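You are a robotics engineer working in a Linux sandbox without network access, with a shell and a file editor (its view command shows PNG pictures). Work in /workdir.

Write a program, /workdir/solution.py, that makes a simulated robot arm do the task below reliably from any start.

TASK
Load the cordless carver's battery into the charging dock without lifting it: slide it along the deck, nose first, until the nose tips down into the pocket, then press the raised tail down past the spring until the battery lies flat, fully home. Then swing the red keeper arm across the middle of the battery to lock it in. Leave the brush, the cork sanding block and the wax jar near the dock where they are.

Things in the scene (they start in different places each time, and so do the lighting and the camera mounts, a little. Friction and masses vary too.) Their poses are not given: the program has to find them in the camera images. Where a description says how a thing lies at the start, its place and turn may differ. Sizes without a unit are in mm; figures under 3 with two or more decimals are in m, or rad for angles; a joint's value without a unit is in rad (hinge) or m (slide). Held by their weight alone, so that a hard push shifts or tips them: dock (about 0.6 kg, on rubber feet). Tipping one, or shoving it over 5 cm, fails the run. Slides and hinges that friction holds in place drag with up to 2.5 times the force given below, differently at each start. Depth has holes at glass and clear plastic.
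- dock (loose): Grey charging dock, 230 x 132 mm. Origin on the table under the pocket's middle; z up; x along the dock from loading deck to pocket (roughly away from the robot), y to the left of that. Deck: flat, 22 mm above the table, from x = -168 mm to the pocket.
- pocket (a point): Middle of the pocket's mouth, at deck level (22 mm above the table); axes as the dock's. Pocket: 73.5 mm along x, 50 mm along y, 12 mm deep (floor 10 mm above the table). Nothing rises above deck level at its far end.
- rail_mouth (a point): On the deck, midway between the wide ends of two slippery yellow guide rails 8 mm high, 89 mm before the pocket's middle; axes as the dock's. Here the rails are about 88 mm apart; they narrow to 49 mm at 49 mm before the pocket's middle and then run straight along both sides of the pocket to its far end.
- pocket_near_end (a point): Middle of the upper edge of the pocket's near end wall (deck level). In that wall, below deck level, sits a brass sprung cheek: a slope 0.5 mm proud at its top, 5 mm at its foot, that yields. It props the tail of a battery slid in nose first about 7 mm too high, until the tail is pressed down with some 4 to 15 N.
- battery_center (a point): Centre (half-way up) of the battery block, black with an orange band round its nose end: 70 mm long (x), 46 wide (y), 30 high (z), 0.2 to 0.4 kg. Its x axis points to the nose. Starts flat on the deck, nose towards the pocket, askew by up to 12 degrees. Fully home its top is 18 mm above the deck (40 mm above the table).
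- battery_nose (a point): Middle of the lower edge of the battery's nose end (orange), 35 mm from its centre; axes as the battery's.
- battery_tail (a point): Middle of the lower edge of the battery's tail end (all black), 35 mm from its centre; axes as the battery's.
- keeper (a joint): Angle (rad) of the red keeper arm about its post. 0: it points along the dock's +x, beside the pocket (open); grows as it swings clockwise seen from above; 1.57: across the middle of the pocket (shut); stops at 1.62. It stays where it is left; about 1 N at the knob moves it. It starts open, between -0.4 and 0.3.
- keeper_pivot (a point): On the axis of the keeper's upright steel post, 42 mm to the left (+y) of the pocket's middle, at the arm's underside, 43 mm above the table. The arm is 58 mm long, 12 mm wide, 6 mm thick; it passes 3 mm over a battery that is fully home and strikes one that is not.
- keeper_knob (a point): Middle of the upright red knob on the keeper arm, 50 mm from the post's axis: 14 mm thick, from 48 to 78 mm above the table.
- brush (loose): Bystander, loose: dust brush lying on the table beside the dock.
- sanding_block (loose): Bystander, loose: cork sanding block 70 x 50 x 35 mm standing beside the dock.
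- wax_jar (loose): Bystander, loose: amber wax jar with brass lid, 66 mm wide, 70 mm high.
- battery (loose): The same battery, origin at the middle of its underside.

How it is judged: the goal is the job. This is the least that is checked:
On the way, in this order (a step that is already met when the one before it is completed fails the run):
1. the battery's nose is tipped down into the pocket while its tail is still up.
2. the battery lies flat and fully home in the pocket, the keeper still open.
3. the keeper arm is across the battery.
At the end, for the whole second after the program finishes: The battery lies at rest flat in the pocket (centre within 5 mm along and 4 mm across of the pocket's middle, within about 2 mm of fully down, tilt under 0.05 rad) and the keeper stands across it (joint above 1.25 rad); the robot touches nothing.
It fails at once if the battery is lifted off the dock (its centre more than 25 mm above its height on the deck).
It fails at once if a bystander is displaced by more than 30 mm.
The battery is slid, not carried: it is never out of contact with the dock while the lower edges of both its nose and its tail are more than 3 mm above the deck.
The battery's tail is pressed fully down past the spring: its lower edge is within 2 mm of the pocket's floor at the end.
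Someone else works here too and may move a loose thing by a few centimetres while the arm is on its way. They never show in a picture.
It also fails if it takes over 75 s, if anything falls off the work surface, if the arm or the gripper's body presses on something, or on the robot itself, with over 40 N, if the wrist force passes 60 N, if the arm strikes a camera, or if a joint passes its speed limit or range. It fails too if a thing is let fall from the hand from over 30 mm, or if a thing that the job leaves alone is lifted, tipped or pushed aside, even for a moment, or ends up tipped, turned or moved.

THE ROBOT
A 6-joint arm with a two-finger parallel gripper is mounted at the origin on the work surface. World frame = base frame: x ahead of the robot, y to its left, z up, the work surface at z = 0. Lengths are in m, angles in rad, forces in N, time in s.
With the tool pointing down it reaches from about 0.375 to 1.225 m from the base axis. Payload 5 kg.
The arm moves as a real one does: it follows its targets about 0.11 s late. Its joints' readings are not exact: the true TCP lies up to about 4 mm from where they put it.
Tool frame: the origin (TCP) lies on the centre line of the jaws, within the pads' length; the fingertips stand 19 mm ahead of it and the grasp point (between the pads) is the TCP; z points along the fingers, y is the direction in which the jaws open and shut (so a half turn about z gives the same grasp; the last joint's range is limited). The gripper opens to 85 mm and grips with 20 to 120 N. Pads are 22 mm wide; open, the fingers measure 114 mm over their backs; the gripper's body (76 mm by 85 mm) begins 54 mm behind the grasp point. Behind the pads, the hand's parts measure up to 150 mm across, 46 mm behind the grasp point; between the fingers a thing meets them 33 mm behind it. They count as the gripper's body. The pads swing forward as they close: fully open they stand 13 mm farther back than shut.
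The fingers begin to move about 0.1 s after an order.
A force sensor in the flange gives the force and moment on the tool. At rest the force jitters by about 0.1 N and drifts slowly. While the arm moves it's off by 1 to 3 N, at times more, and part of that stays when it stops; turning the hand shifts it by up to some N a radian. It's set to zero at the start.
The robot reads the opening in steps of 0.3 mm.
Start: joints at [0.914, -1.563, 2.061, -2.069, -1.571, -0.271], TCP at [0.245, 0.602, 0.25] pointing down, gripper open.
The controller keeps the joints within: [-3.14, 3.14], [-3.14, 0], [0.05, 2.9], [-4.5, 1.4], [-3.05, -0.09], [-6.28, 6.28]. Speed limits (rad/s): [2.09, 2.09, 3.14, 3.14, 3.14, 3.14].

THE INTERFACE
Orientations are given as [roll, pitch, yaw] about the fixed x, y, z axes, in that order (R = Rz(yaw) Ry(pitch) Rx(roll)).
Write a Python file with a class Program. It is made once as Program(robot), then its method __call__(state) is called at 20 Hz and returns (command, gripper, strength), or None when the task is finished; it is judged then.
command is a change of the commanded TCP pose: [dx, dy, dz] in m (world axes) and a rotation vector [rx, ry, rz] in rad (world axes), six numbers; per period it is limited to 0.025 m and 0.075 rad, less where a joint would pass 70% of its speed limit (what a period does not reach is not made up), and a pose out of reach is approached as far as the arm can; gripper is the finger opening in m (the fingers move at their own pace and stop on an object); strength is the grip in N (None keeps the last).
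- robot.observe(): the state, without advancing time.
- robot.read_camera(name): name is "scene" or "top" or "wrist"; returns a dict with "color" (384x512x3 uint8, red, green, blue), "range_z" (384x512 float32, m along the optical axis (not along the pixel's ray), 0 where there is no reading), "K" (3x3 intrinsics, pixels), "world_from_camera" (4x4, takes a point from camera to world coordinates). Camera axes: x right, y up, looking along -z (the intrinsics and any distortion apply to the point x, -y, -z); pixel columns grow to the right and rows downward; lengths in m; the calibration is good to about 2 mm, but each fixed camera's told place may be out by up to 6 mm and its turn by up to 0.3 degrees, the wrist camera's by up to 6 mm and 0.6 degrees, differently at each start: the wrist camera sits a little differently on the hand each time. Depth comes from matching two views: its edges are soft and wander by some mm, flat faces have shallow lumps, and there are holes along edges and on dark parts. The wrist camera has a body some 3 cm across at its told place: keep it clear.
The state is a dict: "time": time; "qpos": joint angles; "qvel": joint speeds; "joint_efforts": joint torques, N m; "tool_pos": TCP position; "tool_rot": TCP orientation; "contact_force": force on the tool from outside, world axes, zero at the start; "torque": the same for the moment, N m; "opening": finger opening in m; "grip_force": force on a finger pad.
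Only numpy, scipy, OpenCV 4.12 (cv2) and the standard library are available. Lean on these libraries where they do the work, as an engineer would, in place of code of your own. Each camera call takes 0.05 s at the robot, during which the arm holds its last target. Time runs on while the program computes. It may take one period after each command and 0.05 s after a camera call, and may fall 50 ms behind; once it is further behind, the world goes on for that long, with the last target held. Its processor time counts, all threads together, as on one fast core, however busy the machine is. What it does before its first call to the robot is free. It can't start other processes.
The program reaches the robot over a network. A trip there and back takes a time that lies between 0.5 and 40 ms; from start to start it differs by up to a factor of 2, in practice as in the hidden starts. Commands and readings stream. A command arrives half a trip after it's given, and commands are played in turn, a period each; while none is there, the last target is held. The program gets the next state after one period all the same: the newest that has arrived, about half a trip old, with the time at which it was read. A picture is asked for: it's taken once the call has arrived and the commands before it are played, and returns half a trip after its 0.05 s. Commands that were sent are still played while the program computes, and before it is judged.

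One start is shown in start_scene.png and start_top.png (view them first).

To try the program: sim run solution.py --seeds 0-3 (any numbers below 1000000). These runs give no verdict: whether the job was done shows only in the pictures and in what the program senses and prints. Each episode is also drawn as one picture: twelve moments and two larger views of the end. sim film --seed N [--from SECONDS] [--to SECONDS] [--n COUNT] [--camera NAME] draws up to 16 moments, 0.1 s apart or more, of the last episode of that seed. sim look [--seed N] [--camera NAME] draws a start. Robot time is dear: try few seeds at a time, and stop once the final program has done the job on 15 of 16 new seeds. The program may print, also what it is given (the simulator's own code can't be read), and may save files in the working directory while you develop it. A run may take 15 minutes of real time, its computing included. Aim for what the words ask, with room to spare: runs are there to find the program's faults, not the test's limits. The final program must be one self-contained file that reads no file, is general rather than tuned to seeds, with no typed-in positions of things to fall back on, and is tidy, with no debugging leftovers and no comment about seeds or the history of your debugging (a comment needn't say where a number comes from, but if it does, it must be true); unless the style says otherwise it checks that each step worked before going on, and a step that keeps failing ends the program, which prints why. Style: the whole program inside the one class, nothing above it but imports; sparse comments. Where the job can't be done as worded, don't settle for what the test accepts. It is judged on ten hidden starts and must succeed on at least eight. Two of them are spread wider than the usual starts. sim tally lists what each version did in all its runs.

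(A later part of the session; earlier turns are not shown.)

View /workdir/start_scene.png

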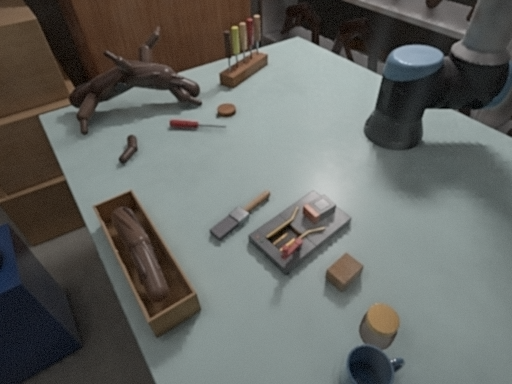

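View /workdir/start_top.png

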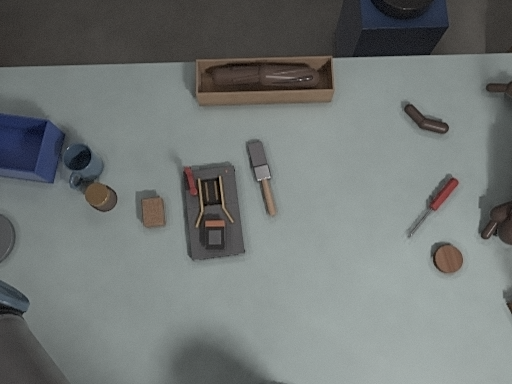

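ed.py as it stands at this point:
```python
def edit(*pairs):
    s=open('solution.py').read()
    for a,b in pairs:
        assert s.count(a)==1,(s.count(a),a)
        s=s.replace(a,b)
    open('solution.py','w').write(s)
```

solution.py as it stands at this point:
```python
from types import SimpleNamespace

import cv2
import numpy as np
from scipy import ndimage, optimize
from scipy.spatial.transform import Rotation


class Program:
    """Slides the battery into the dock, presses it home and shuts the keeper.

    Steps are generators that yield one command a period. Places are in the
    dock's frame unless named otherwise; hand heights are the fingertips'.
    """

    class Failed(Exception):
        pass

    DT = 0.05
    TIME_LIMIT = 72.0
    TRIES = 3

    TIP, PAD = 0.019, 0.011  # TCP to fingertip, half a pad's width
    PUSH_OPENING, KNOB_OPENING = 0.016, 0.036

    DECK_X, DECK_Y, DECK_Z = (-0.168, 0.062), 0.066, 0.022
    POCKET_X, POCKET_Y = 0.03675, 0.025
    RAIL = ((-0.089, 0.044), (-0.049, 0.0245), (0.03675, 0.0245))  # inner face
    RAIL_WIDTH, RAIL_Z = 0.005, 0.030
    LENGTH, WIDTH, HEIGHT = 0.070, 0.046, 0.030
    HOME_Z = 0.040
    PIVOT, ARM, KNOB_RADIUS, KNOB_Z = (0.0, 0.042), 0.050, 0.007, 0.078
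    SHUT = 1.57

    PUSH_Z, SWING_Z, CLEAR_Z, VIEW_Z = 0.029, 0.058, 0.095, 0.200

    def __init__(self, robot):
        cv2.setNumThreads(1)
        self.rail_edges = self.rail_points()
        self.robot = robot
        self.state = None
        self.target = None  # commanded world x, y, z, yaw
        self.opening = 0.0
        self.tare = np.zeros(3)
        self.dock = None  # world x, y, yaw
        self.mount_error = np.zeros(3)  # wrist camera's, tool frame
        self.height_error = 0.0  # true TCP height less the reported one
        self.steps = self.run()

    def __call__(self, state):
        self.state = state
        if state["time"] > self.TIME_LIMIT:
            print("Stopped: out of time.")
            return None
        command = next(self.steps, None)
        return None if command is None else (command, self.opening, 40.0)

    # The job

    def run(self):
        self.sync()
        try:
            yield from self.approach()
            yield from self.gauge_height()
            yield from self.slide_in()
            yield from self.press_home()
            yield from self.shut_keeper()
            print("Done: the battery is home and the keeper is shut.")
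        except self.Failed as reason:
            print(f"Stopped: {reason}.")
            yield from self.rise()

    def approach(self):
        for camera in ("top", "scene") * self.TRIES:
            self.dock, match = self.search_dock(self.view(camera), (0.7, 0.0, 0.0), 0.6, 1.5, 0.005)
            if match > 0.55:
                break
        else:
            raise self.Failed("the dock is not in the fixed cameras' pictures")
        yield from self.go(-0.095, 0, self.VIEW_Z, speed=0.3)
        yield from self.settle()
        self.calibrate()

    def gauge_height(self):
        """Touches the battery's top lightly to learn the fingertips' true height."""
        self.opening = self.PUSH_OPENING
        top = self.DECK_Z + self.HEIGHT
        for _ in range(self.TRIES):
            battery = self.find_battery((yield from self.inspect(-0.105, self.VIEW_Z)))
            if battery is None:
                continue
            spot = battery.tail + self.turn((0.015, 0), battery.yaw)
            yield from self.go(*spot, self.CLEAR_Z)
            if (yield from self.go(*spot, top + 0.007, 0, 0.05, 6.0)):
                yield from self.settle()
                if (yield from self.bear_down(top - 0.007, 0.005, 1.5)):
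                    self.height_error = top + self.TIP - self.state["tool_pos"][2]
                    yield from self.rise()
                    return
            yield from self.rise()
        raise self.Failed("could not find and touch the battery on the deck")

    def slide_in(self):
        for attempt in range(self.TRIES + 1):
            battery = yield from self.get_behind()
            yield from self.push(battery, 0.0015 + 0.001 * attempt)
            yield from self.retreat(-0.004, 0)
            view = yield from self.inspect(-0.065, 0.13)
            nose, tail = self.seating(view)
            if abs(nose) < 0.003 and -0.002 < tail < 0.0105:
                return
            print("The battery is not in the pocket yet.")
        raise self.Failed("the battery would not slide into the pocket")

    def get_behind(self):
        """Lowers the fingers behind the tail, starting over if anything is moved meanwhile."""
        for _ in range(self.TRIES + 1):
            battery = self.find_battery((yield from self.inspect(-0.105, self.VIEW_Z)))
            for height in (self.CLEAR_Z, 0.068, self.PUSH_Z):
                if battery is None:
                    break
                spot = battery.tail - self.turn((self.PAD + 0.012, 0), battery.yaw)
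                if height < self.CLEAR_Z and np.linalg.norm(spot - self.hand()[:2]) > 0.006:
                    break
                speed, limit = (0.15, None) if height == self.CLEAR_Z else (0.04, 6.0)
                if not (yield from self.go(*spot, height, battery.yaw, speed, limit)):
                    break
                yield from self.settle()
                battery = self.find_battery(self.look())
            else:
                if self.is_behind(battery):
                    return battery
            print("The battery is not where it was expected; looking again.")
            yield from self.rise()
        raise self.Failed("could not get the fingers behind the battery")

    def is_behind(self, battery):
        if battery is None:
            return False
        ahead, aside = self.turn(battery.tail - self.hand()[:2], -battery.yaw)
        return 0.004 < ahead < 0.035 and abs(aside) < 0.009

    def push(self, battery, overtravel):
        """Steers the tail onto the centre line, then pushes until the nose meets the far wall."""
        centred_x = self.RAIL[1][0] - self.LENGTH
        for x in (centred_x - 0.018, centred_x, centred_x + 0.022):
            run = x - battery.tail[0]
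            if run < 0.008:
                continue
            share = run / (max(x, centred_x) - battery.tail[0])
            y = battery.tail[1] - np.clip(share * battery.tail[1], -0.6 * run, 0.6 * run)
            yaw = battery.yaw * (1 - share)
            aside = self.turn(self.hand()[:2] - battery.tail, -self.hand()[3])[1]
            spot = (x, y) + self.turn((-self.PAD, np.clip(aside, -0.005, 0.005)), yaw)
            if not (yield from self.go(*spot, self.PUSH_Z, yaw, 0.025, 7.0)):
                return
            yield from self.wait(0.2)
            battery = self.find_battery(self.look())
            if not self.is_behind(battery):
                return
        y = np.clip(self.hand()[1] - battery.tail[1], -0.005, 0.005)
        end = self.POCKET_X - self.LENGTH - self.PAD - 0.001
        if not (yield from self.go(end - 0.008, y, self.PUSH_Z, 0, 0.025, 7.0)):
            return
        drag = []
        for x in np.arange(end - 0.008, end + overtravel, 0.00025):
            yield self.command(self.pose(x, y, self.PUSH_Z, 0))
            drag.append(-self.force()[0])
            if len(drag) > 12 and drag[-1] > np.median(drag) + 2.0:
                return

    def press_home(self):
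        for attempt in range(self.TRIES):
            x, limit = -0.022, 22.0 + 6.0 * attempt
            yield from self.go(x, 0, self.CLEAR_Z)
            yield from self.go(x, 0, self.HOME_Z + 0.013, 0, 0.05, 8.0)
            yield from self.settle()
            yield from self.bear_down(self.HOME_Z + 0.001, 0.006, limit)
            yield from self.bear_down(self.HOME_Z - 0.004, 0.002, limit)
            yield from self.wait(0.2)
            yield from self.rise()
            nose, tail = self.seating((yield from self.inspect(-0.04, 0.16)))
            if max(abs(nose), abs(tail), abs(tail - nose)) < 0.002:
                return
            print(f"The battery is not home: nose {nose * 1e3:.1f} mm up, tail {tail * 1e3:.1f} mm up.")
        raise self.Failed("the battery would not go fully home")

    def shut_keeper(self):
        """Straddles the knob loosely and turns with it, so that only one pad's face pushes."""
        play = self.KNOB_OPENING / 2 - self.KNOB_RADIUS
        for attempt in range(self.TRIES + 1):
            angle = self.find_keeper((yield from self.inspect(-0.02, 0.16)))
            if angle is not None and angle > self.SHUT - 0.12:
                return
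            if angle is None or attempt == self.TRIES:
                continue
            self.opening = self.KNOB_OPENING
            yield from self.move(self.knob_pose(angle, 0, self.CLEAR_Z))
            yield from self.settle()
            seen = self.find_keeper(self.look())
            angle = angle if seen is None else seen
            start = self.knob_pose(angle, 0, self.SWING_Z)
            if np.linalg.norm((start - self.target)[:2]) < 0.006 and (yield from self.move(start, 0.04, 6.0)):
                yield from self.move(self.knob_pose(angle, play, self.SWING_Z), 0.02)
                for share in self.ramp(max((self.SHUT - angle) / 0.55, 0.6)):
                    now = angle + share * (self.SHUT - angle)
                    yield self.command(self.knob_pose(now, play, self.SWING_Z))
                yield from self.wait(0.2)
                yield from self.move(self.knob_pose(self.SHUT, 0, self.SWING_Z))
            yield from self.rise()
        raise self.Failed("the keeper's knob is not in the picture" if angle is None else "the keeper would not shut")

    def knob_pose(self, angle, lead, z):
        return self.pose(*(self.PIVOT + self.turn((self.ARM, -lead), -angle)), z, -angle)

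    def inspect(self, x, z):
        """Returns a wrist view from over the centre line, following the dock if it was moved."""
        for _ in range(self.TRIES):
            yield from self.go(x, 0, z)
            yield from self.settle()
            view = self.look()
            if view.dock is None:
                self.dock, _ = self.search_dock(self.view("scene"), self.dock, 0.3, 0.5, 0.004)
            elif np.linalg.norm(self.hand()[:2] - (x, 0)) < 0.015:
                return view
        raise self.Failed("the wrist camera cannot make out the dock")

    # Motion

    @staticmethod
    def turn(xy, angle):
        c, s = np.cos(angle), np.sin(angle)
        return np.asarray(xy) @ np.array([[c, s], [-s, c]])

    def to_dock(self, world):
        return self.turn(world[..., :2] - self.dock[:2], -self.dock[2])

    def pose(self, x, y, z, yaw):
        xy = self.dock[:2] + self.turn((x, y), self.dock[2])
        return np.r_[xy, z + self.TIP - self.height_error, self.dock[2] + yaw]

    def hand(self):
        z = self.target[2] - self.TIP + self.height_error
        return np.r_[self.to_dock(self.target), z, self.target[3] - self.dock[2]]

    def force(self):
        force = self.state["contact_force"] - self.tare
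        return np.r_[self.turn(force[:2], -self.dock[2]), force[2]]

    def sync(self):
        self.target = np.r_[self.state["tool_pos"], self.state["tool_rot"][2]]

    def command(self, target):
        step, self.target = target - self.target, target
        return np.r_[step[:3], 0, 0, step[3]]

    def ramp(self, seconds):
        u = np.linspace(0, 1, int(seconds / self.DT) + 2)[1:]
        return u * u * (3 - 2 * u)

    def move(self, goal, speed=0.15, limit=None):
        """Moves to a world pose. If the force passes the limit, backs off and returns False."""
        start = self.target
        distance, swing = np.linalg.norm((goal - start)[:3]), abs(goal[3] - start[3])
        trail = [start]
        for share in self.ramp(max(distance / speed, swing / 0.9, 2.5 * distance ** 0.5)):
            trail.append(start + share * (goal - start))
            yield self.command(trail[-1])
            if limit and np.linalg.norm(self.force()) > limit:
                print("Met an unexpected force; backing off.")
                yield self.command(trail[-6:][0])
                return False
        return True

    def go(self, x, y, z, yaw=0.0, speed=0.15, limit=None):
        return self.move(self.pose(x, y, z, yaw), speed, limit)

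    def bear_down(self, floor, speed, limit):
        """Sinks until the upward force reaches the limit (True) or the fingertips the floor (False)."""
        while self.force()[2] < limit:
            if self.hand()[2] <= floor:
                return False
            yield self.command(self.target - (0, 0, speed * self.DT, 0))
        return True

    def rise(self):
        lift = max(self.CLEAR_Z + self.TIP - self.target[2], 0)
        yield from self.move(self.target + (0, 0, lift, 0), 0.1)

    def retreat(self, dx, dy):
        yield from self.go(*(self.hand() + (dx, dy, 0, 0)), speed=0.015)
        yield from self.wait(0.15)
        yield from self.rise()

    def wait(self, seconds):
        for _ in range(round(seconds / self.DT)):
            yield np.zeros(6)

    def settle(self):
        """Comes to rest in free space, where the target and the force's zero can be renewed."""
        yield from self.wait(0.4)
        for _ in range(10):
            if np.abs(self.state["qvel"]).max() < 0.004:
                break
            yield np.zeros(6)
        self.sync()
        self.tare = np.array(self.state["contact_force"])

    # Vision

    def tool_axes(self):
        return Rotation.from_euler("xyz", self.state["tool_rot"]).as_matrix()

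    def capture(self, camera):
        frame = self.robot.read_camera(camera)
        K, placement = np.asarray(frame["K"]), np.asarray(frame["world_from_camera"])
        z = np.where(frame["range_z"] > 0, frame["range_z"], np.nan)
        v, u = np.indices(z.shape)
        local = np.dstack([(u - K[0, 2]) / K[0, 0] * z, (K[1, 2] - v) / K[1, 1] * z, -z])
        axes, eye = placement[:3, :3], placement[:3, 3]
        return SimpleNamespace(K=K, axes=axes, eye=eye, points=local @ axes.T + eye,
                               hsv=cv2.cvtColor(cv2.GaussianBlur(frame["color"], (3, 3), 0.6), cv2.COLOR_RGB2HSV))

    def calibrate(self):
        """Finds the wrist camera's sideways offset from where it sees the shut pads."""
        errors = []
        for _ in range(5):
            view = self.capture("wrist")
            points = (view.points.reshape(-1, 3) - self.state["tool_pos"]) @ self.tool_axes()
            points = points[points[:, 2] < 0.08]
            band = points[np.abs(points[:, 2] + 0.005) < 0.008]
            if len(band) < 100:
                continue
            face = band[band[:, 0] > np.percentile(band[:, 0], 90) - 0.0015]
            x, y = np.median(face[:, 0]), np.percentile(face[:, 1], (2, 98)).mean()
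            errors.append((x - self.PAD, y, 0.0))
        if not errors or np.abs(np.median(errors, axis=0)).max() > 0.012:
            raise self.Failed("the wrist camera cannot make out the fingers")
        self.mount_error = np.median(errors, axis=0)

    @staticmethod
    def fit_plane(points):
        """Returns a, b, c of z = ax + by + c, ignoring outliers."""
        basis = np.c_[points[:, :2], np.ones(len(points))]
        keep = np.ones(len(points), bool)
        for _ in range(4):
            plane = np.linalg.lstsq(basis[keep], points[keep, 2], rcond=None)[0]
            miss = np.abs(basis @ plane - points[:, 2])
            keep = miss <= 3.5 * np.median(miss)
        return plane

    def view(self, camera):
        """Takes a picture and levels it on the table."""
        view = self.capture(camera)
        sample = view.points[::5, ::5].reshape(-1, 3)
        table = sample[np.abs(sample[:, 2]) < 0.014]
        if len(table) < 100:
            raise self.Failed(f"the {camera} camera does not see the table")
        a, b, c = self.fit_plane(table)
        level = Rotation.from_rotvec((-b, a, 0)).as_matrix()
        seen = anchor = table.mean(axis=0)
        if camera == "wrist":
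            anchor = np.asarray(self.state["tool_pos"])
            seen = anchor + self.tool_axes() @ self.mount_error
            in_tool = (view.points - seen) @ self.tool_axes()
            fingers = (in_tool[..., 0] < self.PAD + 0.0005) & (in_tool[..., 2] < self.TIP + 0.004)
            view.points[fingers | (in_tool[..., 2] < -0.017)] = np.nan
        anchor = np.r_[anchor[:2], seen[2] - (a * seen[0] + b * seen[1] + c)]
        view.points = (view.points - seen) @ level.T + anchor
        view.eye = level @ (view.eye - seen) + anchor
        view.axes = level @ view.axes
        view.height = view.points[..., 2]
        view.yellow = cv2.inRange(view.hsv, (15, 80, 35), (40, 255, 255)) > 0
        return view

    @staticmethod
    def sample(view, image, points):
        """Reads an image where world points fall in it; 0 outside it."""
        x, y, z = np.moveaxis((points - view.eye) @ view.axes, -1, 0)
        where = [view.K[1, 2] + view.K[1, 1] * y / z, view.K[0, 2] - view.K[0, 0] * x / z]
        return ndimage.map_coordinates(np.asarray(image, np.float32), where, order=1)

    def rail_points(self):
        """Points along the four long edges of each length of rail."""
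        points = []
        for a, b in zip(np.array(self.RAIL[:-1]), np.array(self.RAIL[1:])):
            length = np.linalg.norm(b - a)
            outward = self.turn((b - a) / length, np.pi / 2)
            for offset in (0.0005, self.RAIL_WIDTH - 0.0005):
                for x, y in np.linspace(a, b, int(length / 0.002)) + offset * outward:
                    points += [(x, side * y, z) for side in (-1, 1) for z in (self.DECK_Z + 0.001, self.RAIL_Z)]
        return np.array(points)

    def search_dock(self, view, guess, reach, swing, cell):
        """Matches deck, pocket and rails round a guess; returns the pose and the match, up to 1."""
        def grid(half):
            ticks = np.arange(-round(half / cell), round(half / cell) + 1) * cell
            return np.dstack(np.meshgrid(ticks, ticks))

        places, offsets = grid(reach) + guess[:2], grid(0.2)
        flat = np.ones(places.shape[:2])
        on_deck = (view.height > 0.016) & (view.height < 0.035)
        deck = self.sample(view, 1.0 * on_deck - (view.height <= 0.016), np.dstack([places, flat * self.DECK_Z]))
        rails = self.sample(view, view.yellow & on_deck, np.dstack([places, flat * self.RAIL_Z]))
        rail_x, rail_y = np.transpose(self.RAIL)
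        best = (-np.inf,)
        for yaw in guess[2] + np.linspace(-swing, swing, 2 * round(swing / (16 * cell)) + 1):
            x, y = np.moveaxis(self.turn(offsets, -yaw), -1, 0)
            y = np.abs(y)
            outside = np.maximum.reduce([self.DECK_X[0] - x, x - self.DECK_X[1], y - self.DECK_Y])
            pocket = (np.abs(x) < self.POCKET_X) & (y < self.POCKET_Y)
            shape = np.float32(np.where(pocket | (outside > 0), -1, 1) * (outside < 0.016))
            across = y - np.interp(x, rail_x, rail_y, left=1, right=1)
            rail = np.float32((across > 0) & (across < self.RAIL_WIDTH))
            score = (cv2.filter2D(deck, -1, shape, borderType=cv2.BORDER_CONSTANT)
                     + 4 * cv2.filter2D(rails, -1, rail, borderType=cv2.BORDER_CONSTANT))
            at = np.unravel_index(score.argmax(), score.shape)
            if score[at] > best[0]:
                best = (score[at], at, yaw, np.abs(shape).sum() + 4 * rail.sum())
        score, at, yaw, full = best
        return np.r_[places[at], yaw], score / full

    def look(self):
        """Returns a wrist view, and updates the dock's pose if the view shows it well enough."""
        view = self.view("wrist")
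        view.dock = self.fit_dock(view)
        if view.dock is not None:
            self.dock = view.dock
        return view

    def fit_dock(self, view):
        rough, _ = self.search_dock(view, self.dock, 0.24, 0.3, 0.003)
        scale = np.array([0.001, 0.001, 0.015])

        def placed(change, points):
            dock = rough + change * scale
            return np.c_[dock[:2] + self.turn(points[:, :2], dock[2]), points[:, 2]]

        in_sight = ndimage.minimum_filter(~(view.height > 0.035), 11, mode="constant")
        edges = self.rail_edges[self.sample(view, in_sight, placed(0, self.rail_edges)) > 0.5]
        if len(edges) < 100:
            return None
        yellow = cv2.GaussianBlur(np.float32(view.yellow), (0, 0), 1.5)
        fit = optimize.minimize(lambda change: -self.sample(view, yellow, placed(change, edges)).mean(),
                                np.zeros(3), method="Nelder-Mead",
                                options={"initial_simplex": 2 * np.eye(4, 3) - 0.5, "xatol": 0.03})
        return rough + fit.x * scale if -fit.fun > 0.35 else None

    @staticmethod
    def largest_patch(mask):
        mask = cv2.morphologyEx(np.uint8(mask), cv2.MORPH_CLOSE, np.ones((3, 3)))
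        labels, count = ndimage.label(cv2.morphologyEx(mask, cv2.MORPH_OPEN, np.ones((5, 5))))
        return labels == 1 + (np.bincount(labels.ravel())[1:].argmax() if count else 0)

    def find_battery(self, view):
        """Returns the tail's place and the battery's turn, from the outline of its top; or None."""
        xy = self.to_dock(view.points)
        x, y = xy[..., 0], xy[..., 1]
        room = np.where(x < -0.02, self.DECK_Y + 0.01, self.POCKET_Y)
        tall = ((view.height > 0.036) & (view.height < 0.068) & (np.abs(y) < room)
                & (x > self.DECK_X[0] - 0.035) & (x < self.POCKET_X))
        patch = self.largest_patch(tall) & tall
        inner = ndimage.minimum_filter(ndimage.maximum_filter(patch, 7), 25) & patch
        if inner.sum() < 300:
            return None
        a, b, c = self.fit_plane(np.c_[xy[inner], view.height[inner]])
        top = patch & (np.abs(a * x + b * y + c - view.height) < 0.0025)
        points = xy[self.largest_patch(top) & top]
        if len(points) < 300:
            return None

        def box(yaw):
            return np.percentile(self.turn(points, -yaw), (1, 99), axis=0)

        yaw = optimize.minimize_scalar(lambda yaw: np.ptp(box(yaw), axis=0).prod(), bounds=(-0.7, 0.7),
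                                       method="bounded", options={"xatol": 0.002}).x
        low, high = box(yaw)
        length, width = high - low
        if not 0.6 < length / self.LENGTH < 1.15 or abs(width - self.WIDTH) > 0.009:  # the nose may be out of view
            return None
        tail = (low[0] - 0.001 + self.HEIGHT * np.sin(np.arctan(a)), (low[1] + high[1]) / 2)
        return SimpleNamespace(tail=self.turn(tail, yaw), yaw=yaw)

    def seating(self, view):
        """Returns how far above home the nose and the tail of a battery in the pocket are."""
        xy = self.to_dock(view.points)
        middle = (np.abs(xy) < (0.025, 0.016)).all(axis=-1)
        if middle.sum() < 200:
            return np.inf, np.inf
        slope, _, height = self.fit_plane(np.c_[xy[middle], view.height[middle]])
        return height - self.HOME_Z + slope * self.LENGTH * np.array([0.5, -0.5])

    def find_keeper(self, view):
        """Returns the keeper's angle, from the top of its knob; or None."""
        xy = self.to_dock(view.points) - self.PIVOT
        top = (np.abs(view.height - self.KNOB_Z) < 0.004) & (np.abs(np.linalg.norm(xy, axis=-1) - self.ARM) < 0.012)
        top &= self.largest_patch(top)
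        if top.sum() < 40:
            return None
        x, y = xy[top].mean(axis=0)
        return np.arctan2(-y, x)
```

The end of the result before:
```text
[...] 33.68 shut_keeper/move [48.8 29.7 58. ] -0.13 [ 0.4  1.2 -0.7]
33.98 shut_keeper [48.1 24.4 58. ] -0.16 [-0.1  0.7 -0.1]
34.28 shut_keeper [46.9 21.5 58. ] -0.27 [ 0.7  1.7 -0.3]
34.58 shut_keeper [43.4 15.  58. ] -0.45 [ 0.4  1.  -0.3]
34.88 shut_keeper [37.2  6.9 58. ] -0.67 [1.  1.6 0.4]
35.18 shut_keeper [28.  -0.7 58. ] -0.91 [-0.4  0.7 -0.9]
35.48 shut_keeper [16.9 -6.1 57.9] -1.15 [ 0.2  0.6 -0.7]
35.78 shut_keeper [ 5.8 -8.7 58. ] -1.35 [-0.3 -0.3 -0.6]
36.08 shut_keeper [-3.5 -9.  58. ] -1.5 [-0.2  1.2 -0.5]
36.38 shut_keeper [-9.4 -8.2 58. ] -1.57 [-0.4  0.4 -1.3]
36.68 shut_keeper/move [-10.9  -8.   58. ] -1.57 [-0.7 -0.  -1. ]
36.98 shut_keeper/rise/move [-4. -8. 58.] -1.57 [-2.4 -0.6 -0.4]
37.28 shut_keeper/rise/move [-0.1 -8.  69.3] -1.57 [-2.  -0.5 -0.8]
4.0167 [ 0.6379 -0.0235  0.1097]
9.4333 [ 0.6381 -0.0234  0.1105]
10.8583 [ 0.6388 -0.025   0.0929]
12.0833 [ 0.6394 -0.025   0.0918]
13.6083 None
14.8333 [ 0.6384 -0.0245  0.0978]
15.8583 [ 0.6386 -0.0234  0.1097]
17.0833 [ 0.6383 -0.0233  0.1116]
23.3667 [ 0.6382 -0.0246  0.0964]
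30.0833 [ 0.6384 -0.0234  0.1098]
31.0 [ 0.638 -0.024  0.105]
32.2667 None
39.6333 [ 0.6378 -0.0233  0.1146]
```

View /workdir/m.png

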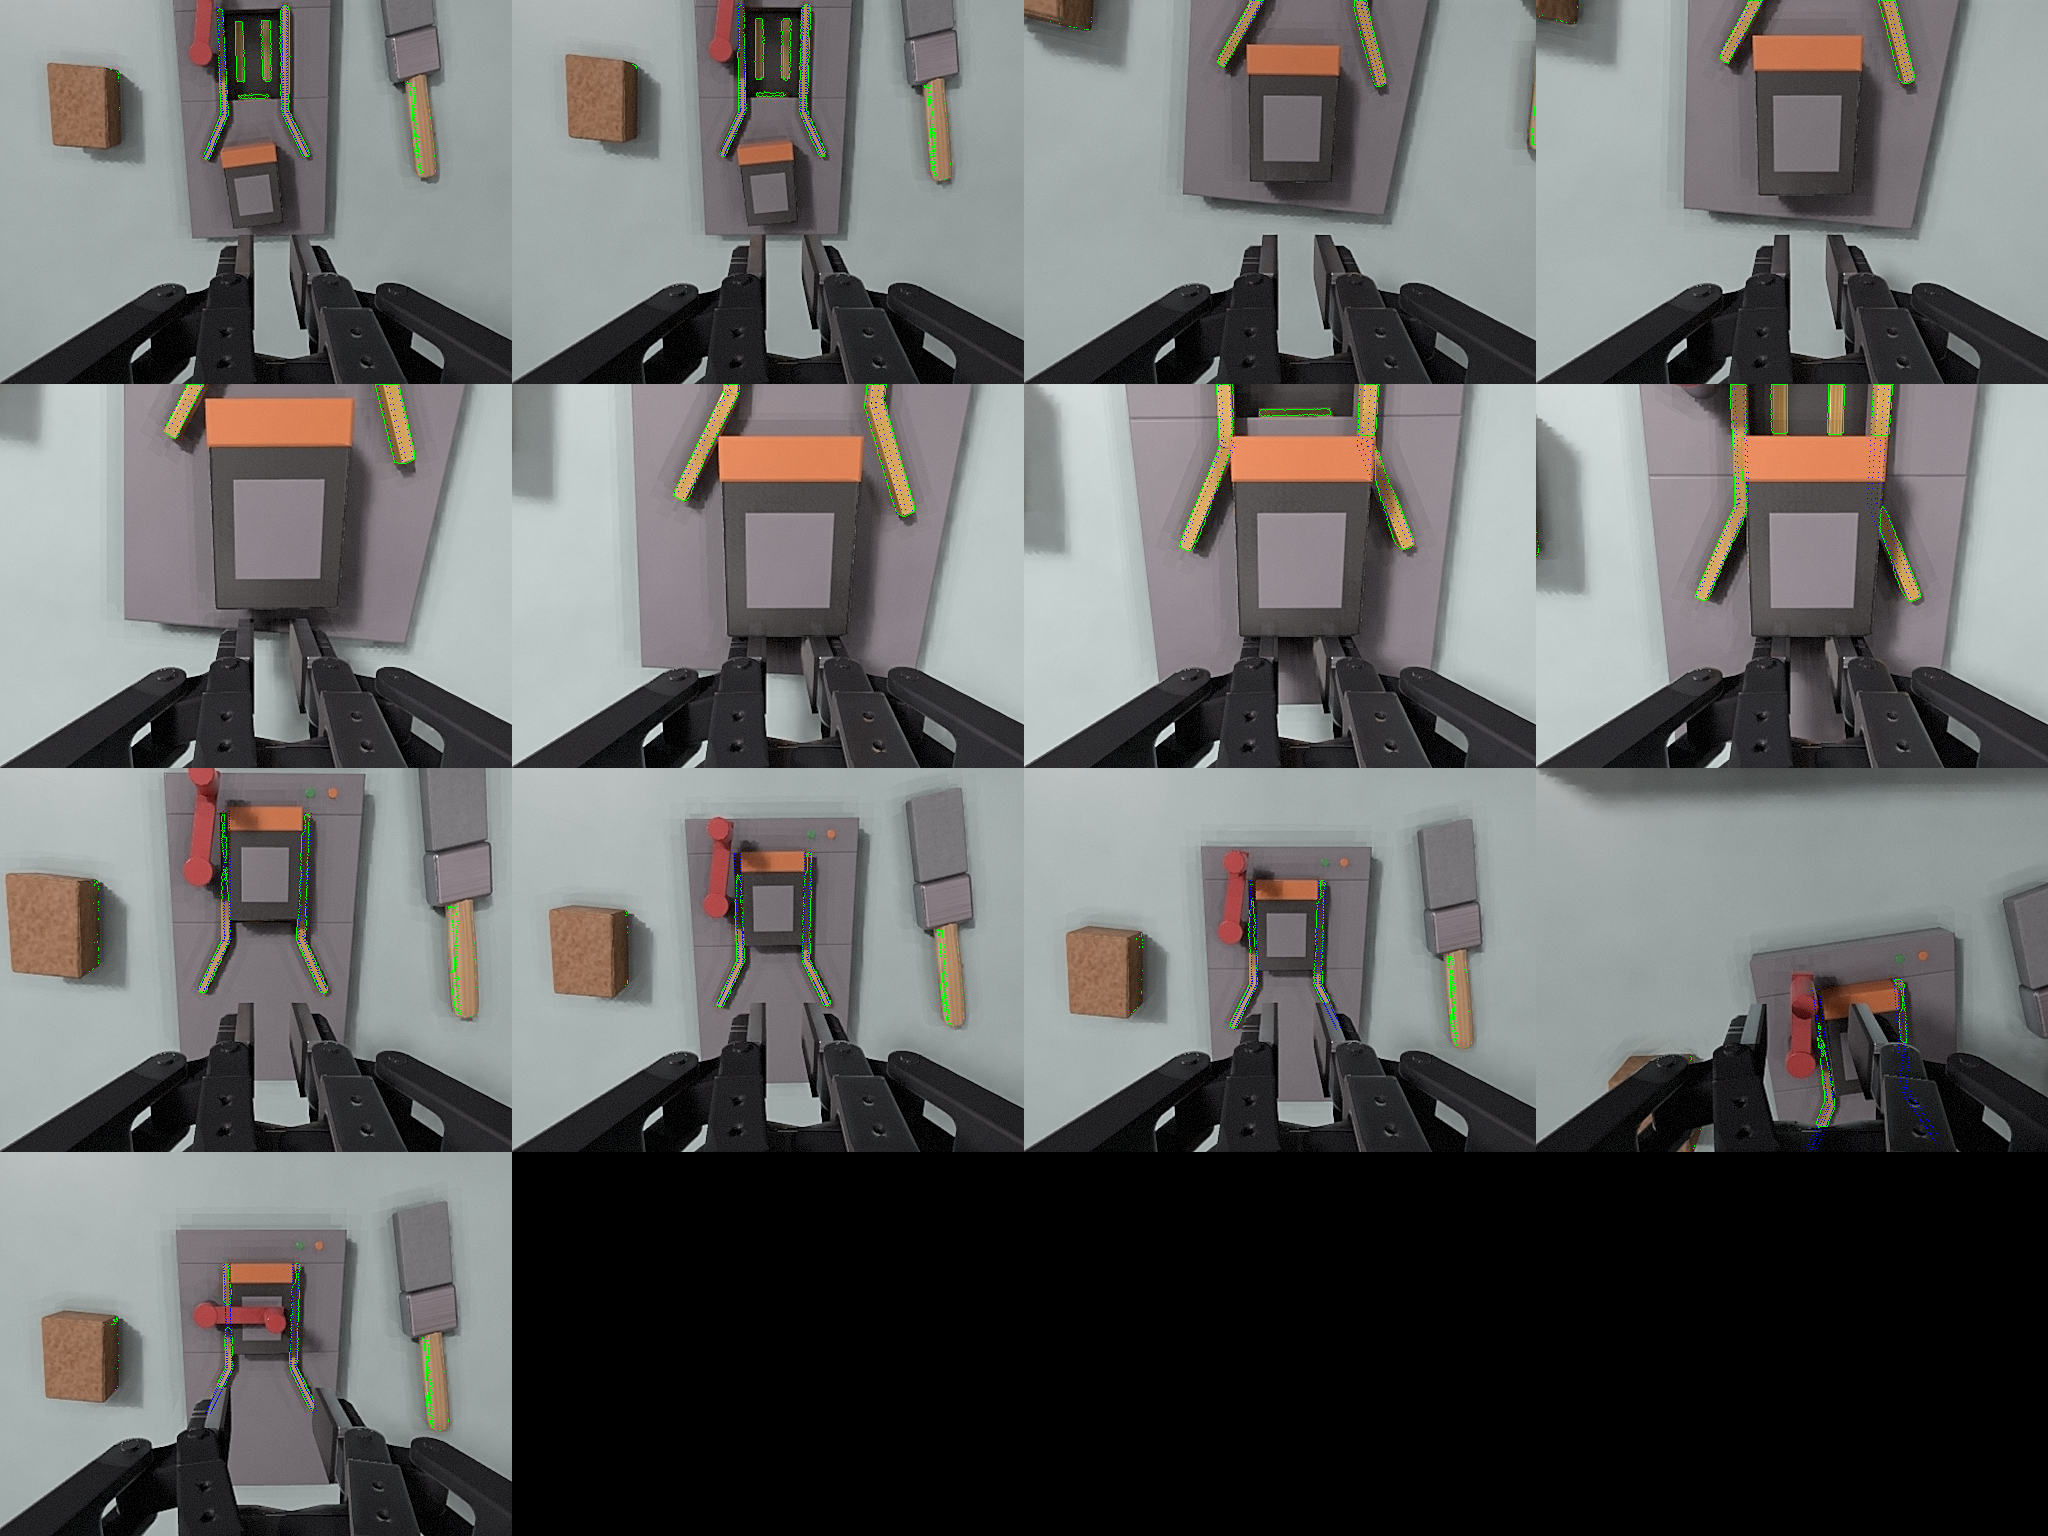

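```bash
cd /workdir; python3 - <<'E'
from ed import edit
edit(
('match > 0.55','match > 0.45'),
('top + 0.007, 0, 0.05, 6.0','top + 0.006, 0, 0.05, 6.0'),
('self.bear_down(top - 0.007, 0.005, 1.5)','self.bear_down(top - 0.006, 0.003, 3.0)'),
('''self.HOME_Z + 0.013, 0''','''self.HOME_Z + tail + 0.003, 0'''),
('''            yield from self.bear_down(self.HOME_Z + 0.001, 0.006, limit)
            yield from self.bear_down(self.HOME_Z - 0.004, 0.002, limit)
            yield from self.wait(0.2)
''','''            if not (yield from self.bear_down(self.HOME_Z + 0.001, 0.004, limit)):
                yield from self.bear_down(self.HOME_Z - 0.004, 0.002, limit - 5.0)
'''),
('22.0 + 6.0 * attempt','22.0 + 5.0 * attempt'),
('def press_home(self):','def press_home(self, tail):'),
('''            yield from self.slide_in()
            yield from self.press_home()
''','''            tail = yield from self.slide_in()
            yield from self.press_home(tail)
'''),
('''    def slide_in(self):
''','''    def slide_in(self):
        """Leaves the nose on the pocket's floor; returns how high the spring props the tail."""
'''),
('''tail < 0.0105:
                return
''','''tail < 0.0105:
                return tail
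'''),
('''                yield from self.move(self.knob_pose(angle, play, self.SWING_Z), 0.02)
                for share in self.ramp(max((self.SHUT - angle) / 0.55, 0.6)):
                    now = angle + share * (self.SHUT - angle)
                    yield self.command(self.knob_pose(now, play, self.SWING_Z))
                yield from self.wait(0.2)
                yield from self.move(self.knob_pose(self.SHUT, 0, self.SWING_Z))
''','''                yield from self.swing(angle)
'''),
('''        """Straddles the knob loosely and turns with it, so that only one pad's face pushes."""
        play = self.KNOB_OPENING / 2 - self.KNOB_RADIUS
''',''),
('''    def knob_pose(''','''    def swing(self, start):
        """Turns with the loosely straddled knob, so that only one pad's face pushes it."""
        play = self.KNOB_OPENING / 2 - self.KNOB_RADIUS
        yield from self.move(self.knob_pose(start, play, self.SWING_Z), 0.02)
        forces = []
        for share in self.ramp(max((self.SHUT - start) / 0.55, 0.6)):
            angle = start + share * (self.SHUT - start)
            yield self.command(self.knob_pose(angle, play, self.SWING_Z))
            forces.append(self.force())
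            if np.linalg.norm(forces[-1] - forces[-6:][0]) > 7.0:  # turning shifts the sensor's zero
                print("The keeper met something.")
                break
        yield from self.wait(0.2)
        yield from self.move(self.knob_pose(angle, 0, self.SWING_Z))
        yield from self.wait(0.1)

    def knob_pose('''),
('yield from self.retreat(-0.004, 0)','yield from self.retreat()'),
('def retreat(self, dx, dy):','def retreat(self):'),
('self.hand() + (dx, dy, 0, 0)','self.hand() - (0.004, 0, 0, 0)'),
('''        seen = anchor = table.mean(axis=0)
''','''        seen = anchor = table.mean(axis=0)
        gripper = False
'''),
('''            view.points[fingers | (in_tool[..., 2] < -0.017)] = np.nan
''','''            gripper = fingers | (in_tool[..., 2] < -0.017)
            view.points[gripper] = np.nan
'''),
('''        view.yellow = cv2.inRange(view.hsv, (15, 80, 35), (40, 255, 255)) > 0
''','''        view.over_rails = gripper | (view.height > self.RAIL_Z + 0.005)
        view.yellow = (cv2.inRange(view.hsv, (13, 70, 30), (40, 255, 255)) > 0) & ~view.over_rails
'''),
('~(view.height > 0.035), 11','~view.over_rails, 9'),
('''        if middle.sum() < 200:
            return np.inf, np.inf
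        slope, _, height = self.fit_plane(np.c_[xy[middle], view.height[middle]])
        return height - self.HOME_Z + slope''','''        around = (np.abs(xy) < (0.08, self.DECK_Y)).all(axis=-1) & (np.abs(view.height - self.DECK_Z) < 0.004)
        if min(middle.sum(), around.sum()) < 200:
            return np.inf, np.inf
        top, deck = (self.fit_plane(np.c_[xy[mask], view.height[mask]]) for mask in (middle, around))
        slope, _, height = top - deck
        return height + self.DECK_Z - self.HOME_Z + slope'''),
('self.inspect(-0.02, 0.16)','self.inspect(-0.04, 0.16)'),
)
E
cat solution.py tail.py > dbg.py; sim run dbg.py --seeds 4-9
```

```text
seed 4: ran (42.52 s, 0.76 s of it while the program computed)
  peaks (forces smoothed over 0.04 s; joint_speed as a share of its limit): {'wrist_N': 20.71, 'joint_speed': 0.49}
  printed:
    4.5 dock [ 0.6545 -0.1623  0.1979] bat [-0.1542  0.0037 -0.1211] hand [-0.1108 -0.0025  0.2    -0.04  ]
    10.4 dock [ 0.6538 -0.1625  0.1957] bat [-0.1526  0.0037 -0.1266] hand [-0.1042 -0.0001  0.2     0.0023]
    11.8 dock [ 0.6538 -0.1631  0.1898] bat [-0.1539  0.0032 -0.1119] hand [-0.1754  0.0062  0.095  -0.1208]
    13.1 dock [ 0.6549 -0.1626  0.1929] bat [-0.1547  0.0039 -0.1305] hand [-0.1779  0.006   0.068  -0.1149]
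    14.6 dock None bat [-0.1543  0.0042 -0.1381] hand [-0.1775  0.0069  0.029  -0.1305]
    16.1 dock [ 0.6542 -0.1621  0.1974] bat [-0.1356  0.0022 -0.0803] hand [-0.1474  0.0026  0.029  -0.0749]
    17.1 dock [ 0.6545 -0.1626  0.1927] bat [-0.1185 -0.0003  0.0053] hand [-0.1301 -0.0005  0.029   0.0047]
    18.4 dock [ 0.6541 -0.1627  0.1931] bat [-0.0959 -0.      0.0043] hand [-0.1076 -0.0001  0.029  -0.0004]
    24.6 dock [ 0.654  -0.1627  0.1966] seat [0.0002 0.0073]
    31.4 dock [ 0.6547 -0.1628  0.1939] seat [0.0002 0.0006]
    32.0 dock [ 0.6546 -0.1627  0.1946] keeper 0.04876958839642772
    33.4 dock None keeper 0.04013544142357066
    41.1 dock [ 0.6544 -0.1629  0.1932] keeper 1.5512860067314072
    Done: the battery is home and the keeper is shut.
    d/r_1799215796819.pkl [0.0007 0.0004 0.    ] -0.00011780026220857553
seed 5: ran (41.78 s, 0.71 s of it while the program computed)
  peaks (forces smoothed over 0.04 s; joint_speed as a share of its limit): {'wrist_N': 22.5, 'joint_speed': 0.42}
  printed:
    3.5 dock [ 0.6071  0.1476 -0.1512] bat [-0.1547  0.0058 -0.2187] hand [-0.1017 -0.0014  0.2    -0.0067]
    9.5 dock [ 0.6074  0.1474 -0.1501] bat [-0.1543  0.0053 -0.2018] hand [-0.1053  0.0002  0.2    -0.001 ]
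    10.9 dock [ 0.6071  0.1468 -0.1512] bat [-0.1561  0.005  -0.1852] hand [-0.1766  0.0104  0.095  -0.2008]
    12.1 dock None bat [-0.1558  0.0052 -0.1899] hand [-0.1787  0.0093  0.068  -0.1852]
    13.6 dock None bat [-0.1558  0.0054 -0.1905] hand [-0.1784  0.0095  0.029  -0.1899]
    15.2 dock [ 0.6076  0.1463 -0.1576] bat [-0.1365  0.0016 -0.0914] hand [-0.1486  0.0028  0.029  -0.0866]
    16.3 dock [ 0.6077  0.1468 -0.1553] bat [-0.1181 -0.0002 -0.0079] hand [-0.1301  0.0001  0.029  -0.0024]
    17.5 dock [ 0.6077  0.147  -0.1552] bat [-0.0957 -0.0002 -0.0041] hand [-0.1079 -0.      0.029  -0.0001]
    23.7 dock [ 0.6075  0.1476 -0.1514] seat [0.0003 0.0066]
    30.4 dock [ 0.6076  0.1478 -0.15  ] seat [0.0001 0.0007]
    30.9 dock [ 0.6076  0.148  -0.1478] keeper -0.15192977508992797
    32.3 dock [ 0.6055  0.1485 -0.1542] keeper -0.17962628538600622
    40.4 dock [ 0.6067  0.148  -0.1479] keeper 1.5824783766396493
    Done: the battery is home and the keeper is shut.
    d/r_1799215796226.pkl [0.0034 0.0015 0.    ] -7.078855695683006e-05
seed 6: ran (40.82 s, 0.62 s of it while the program computed)
  peaks (forces smoothed over 0.04 s; joint_speed as a share of its limit): {'wrist_N': 22.91, 'joint_speed': 0.43}
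  printed:
    3.8 dock [ 0.653   0.0372 -0.0854] bat [-0.1406  0.0043 -0.0878] hand [-0.1024 -0.0077  0.2     0.0065]
    9.7 dock [ 0.6529  0.0372 -0.0874] bat [-0.1407  0.0037 -0.0712] hand [-0.1049 -0.0001  0.2     0.002 ]
    11.1 dock [ 0.6531  0.0361 -0.098 ] bat [-0.1415  0.0032 -0.0585] hand [-0.164   0.0047  0.095  -0.0606]
    12.3 dock [ 0.6532  0.0373 -0.0837] bat [-0.1412  0.0045 -0.0872] hand [-0.1644  0.0056  0.068  -0.0727]
    13.8 dock [ 0.6529  0.0355 -0.1064] bat [-0.1413  0.003  -0.0561] hand [-0.1643  0.0046  0.029  -0.0645]
    15.5 dock [ 0.6534  0.0371 -0.0876] bat [-0.1185  0.0009 -0.0185] hand [-0.1302  0.0009  0.029  -0.0188]
    16.8 dock [ 0.6532  0.0372 -0.0864] bat [-0.096   0.     -0.0018] hand [-0.1079 -0.0002  0.029  -0.0013]
    23.0 dock [ 0.6533  0.0372 -0.0856] seat [0.0003 0.0064]
    29.7 dock [ 0.6531  0.0372 -0.0871] seat [0.0001 0.0006]
    30.3 dock [ 0.6531  0.0372 -0.0867] keeper -0.007638770786790392
    31.6 dock [ 0.6511  0.0371 -0.0965] keeper -0.04671601844241409
    39.4 dock [ 0.6529  0.0375 -0.0826] keeper 1.589058337229058
    Done: the battery is home and the keeper is shut.
    d/r_1799215795882.pkl [-0.0008  0.002   0.    ] -7.75249662099825e-05
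seed 7: ran (42.05 s, 0.72 s of it while the program computed)
  peaks (forces smoothed over 0.04 s; joint_speed as a share of its limit): {'wrist_N': 20.34, 'joint_speed': 0.42}
  printed:
    3.4 dock [ 0.6115  0.1817 -0.1824] bat [-0.1504  0.001   0.1087] hand [-0.1012 -0.0036  0.2     0.0245]
    9.4 dock [ 0.6115  0.1816 -0.1833] bat [-0.1507  0.0007  0.1206] hand [-0.1051  0.      0.2     0.0008]
    10.8 dock [ 0.6126  0.181  -0.1882] bat [-0.1521  0.0002  0.1295] hand [-0.1746 -0.0026  0.095   0.1255]
    12.0 dock [ 0.6128  0.1814 -0.1843] bat [-0.1522  0.0011  0.1071] hand [-0.1751 -0.0025  0.068   0.1257]
    13.5 dock None bat [-0.1523  0.0005  0.1246] hand [-0.1751 -0.0014  0.029   0.1071]
    14.9 dock [ 0.6126  0.1811 -0.188 ] bat [-0.1361  0.0009  0.0759] hand [-0.1478 -0.0001  0.029   0.0711]
    16.0 dock [ 0.6124  0.1812 -0.1865] bat [-0.118   0.0003 -0.0003] hand [-0.1298 -0.0001  0.029  -0.0015]
    17.2 dock [ 0.6125  0.1812 -0.1872] bat [-0.0962 -0.0003  0.0043] hand [-0.108  -0.0005  0.029   0.0007]
    23.5 dock [ 0.6117  0.1815 -0.1848] seat [0.0003 0.0074]
    30.4 dock [ 0.6125  0.1814 -0.1859] seat [0.0002 0.0005]
    31.0 dock [ 0.6126  0.1813 -0.1859] keeper -0.22826080865854076
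    32.4 dock None keeper -0.2520188715569739
    40.6 dock [ 0.612   0.1815 -0.1859] keeper 1.547432758897069
    Done: the battery is home and the keeper is shut.
    d/r_1799215797155.pkl [-0.0003 -0.0017  0.    ] -6.672546258056078e-05
seed 8: ran (41.13 s, 0.68 s of it while the program computed)
  peaks (forces smoothed over 0.04 s; joint_speed as a share of its limit): {'wrist_N': 23.16, 'joint_speed': 0.45}
  printed:
    3.5 dock [0.566  0.1196 0.1921] bat [-0.1427 -0.0007 -0.0474] hand [-0.1067 -0.009   0.2     0.0447]
    9.5 dock [0.5657 0.1196 0.1941] bat [-0.1426  0.0002 -0.0628] hand [-0.1048  0.0001  0.2    -0.002 ]
    10.9 dock [0.5667 0.1195 0.1983] bat [-0.1435  0.0008 -0.0643] hand [-0.1664  0.0026  0.095  -0.0671]
    12.2 dock [0.5663 0.1201 0.2051] bat [-0.1434  0.0009 -0.0632] hand [-0.1662  0.0028  0.068  -0.071 ]
    13.7 dock [0.5661 0.12   0.2026] bat [-0.1431  0.0008 -0.0631] hand [-0.1661  0.002   0.029  -0.0608]
    15.4 dock [0.5663 0.1197 0.1966] bat [-0.1182 -0.0007  0.0006] hand [-0.1301 -0.0007  0.029   0.0061]
    16.6 dock [0.566  0.1197 0.1958] bat [-0.096  -0.0002 -0.001 ] hand [-0.1077 -0.      0.029   0.0008]
    23.0 dock [0.5659 0.1201 0.1943] seat [0.0002 0.0069]
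    29.7 dock [0.5661 0.1206 0.1979] seat [0.0002 0.0004]
    30.3 dock [0.566  0.1206 0.1966] keeper -0.11617845189968339
    31.7 dock [0.5629 0.1201 0.1787] keeper -0.16636338145003018
    39.7 dock [0.5657 0.1205 0.1972] keeper 1.610163546137294
    Done: the battery is home and the keeper is shut.
    d/r_1799215824836.pkl [-0.002  -0.0018  0.    ] -6.181431412158322e-05
seed 9: ran (42.34 s, 0.54 s of it while the program computed)
  peaks (forces smoothed over 0.04 s; joint_speed as a share of its limit): {'wrist_N': 20.3, 'joint_speed': 0.45}
  printed:
    4.1 dock [ 0.6461 -0.0253  0.1961] bat [-0.144  -0.0008  0.1698] hand [-0.0961 -0.0057  0.2     0.0407]
    10.0 dock [ 0.6467 -0.0252  0.1967] bat [-0.1442 -0.0009  0.1822] hand [-0.1056  0.      0.2    -0.0005]
    11.4 dock [ 0.6467 -0.0262  0.1828] bat [-0.1447 -0.0021  0.1904] hand [-0.1666 -0.0063  0.095   0.196 ]
    12.6 dock [ 0.6474 -0.0257  0.1864] bat [-0.1457 -0.0013  0.1685] hand [-0.1681 -0.0062  0.068   0.1867]
    14.0 dock None bat [-0.1456 -0.0009  0.1652] hand [-0.1684 -0.0051  0.029   0.1685]
    15.1 dock [ 0.6473 -0.0254  0.1909] bat [-0.1362  0.0005  0.097 ] hand [-0.1479 -0.0019  0.029   0.1075]
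    16.2 dock [ 0.647  -0.0252  0.1945] bat [-0.1178 -0.0003  0.0132] hand [-0.1297 -0.001   0.029  -0.0037]
    17.4 dock [ 0.6466 -0.0253  0.1941] bat [-0.0956 -0.0004  0.0102] hand [-0.1076 -0.0006  0.029   0.0004]
    23.7 dock [ 0.6463 -0.0257  0.1918] seat [0.0003 0.0071]
    30.5 dock [ 0.6466 -0.0254  0.1923] seat [0.0002 0.0007]
    31.1 dock [ 0.6466 -0.0253  0.1927] keeper -0.34930555859711704
    32.5 dock [ 0.6443 -0.0262  0.1711] keeper -0.39036681151741426
    40.9 dock [ 0.6469 -0.0249  0.1967] keeper 1.6133731928689579
    Done: the battery is home and the keeper is shut.
    d/r_1799215825268.pkl [-0.0003  0.0026  0.    ] -8.976707173147247e-05
seed 4 drawn, picture: /workdir/pics/film_13_4.png
seed 5 drawn, picture: /workdir/pics/film_13_5.png
seed 6 drawn, picture: /workdir/pics/film_13_6.png
seed 7 drawn, picture: /workdir/pics/film_13_7.png
seed 8 drawn, picture: /workdir/pics/film_13_8.png
seed 9 drawn, picture: /workdir/pics/film_13_9.png
6 run
```

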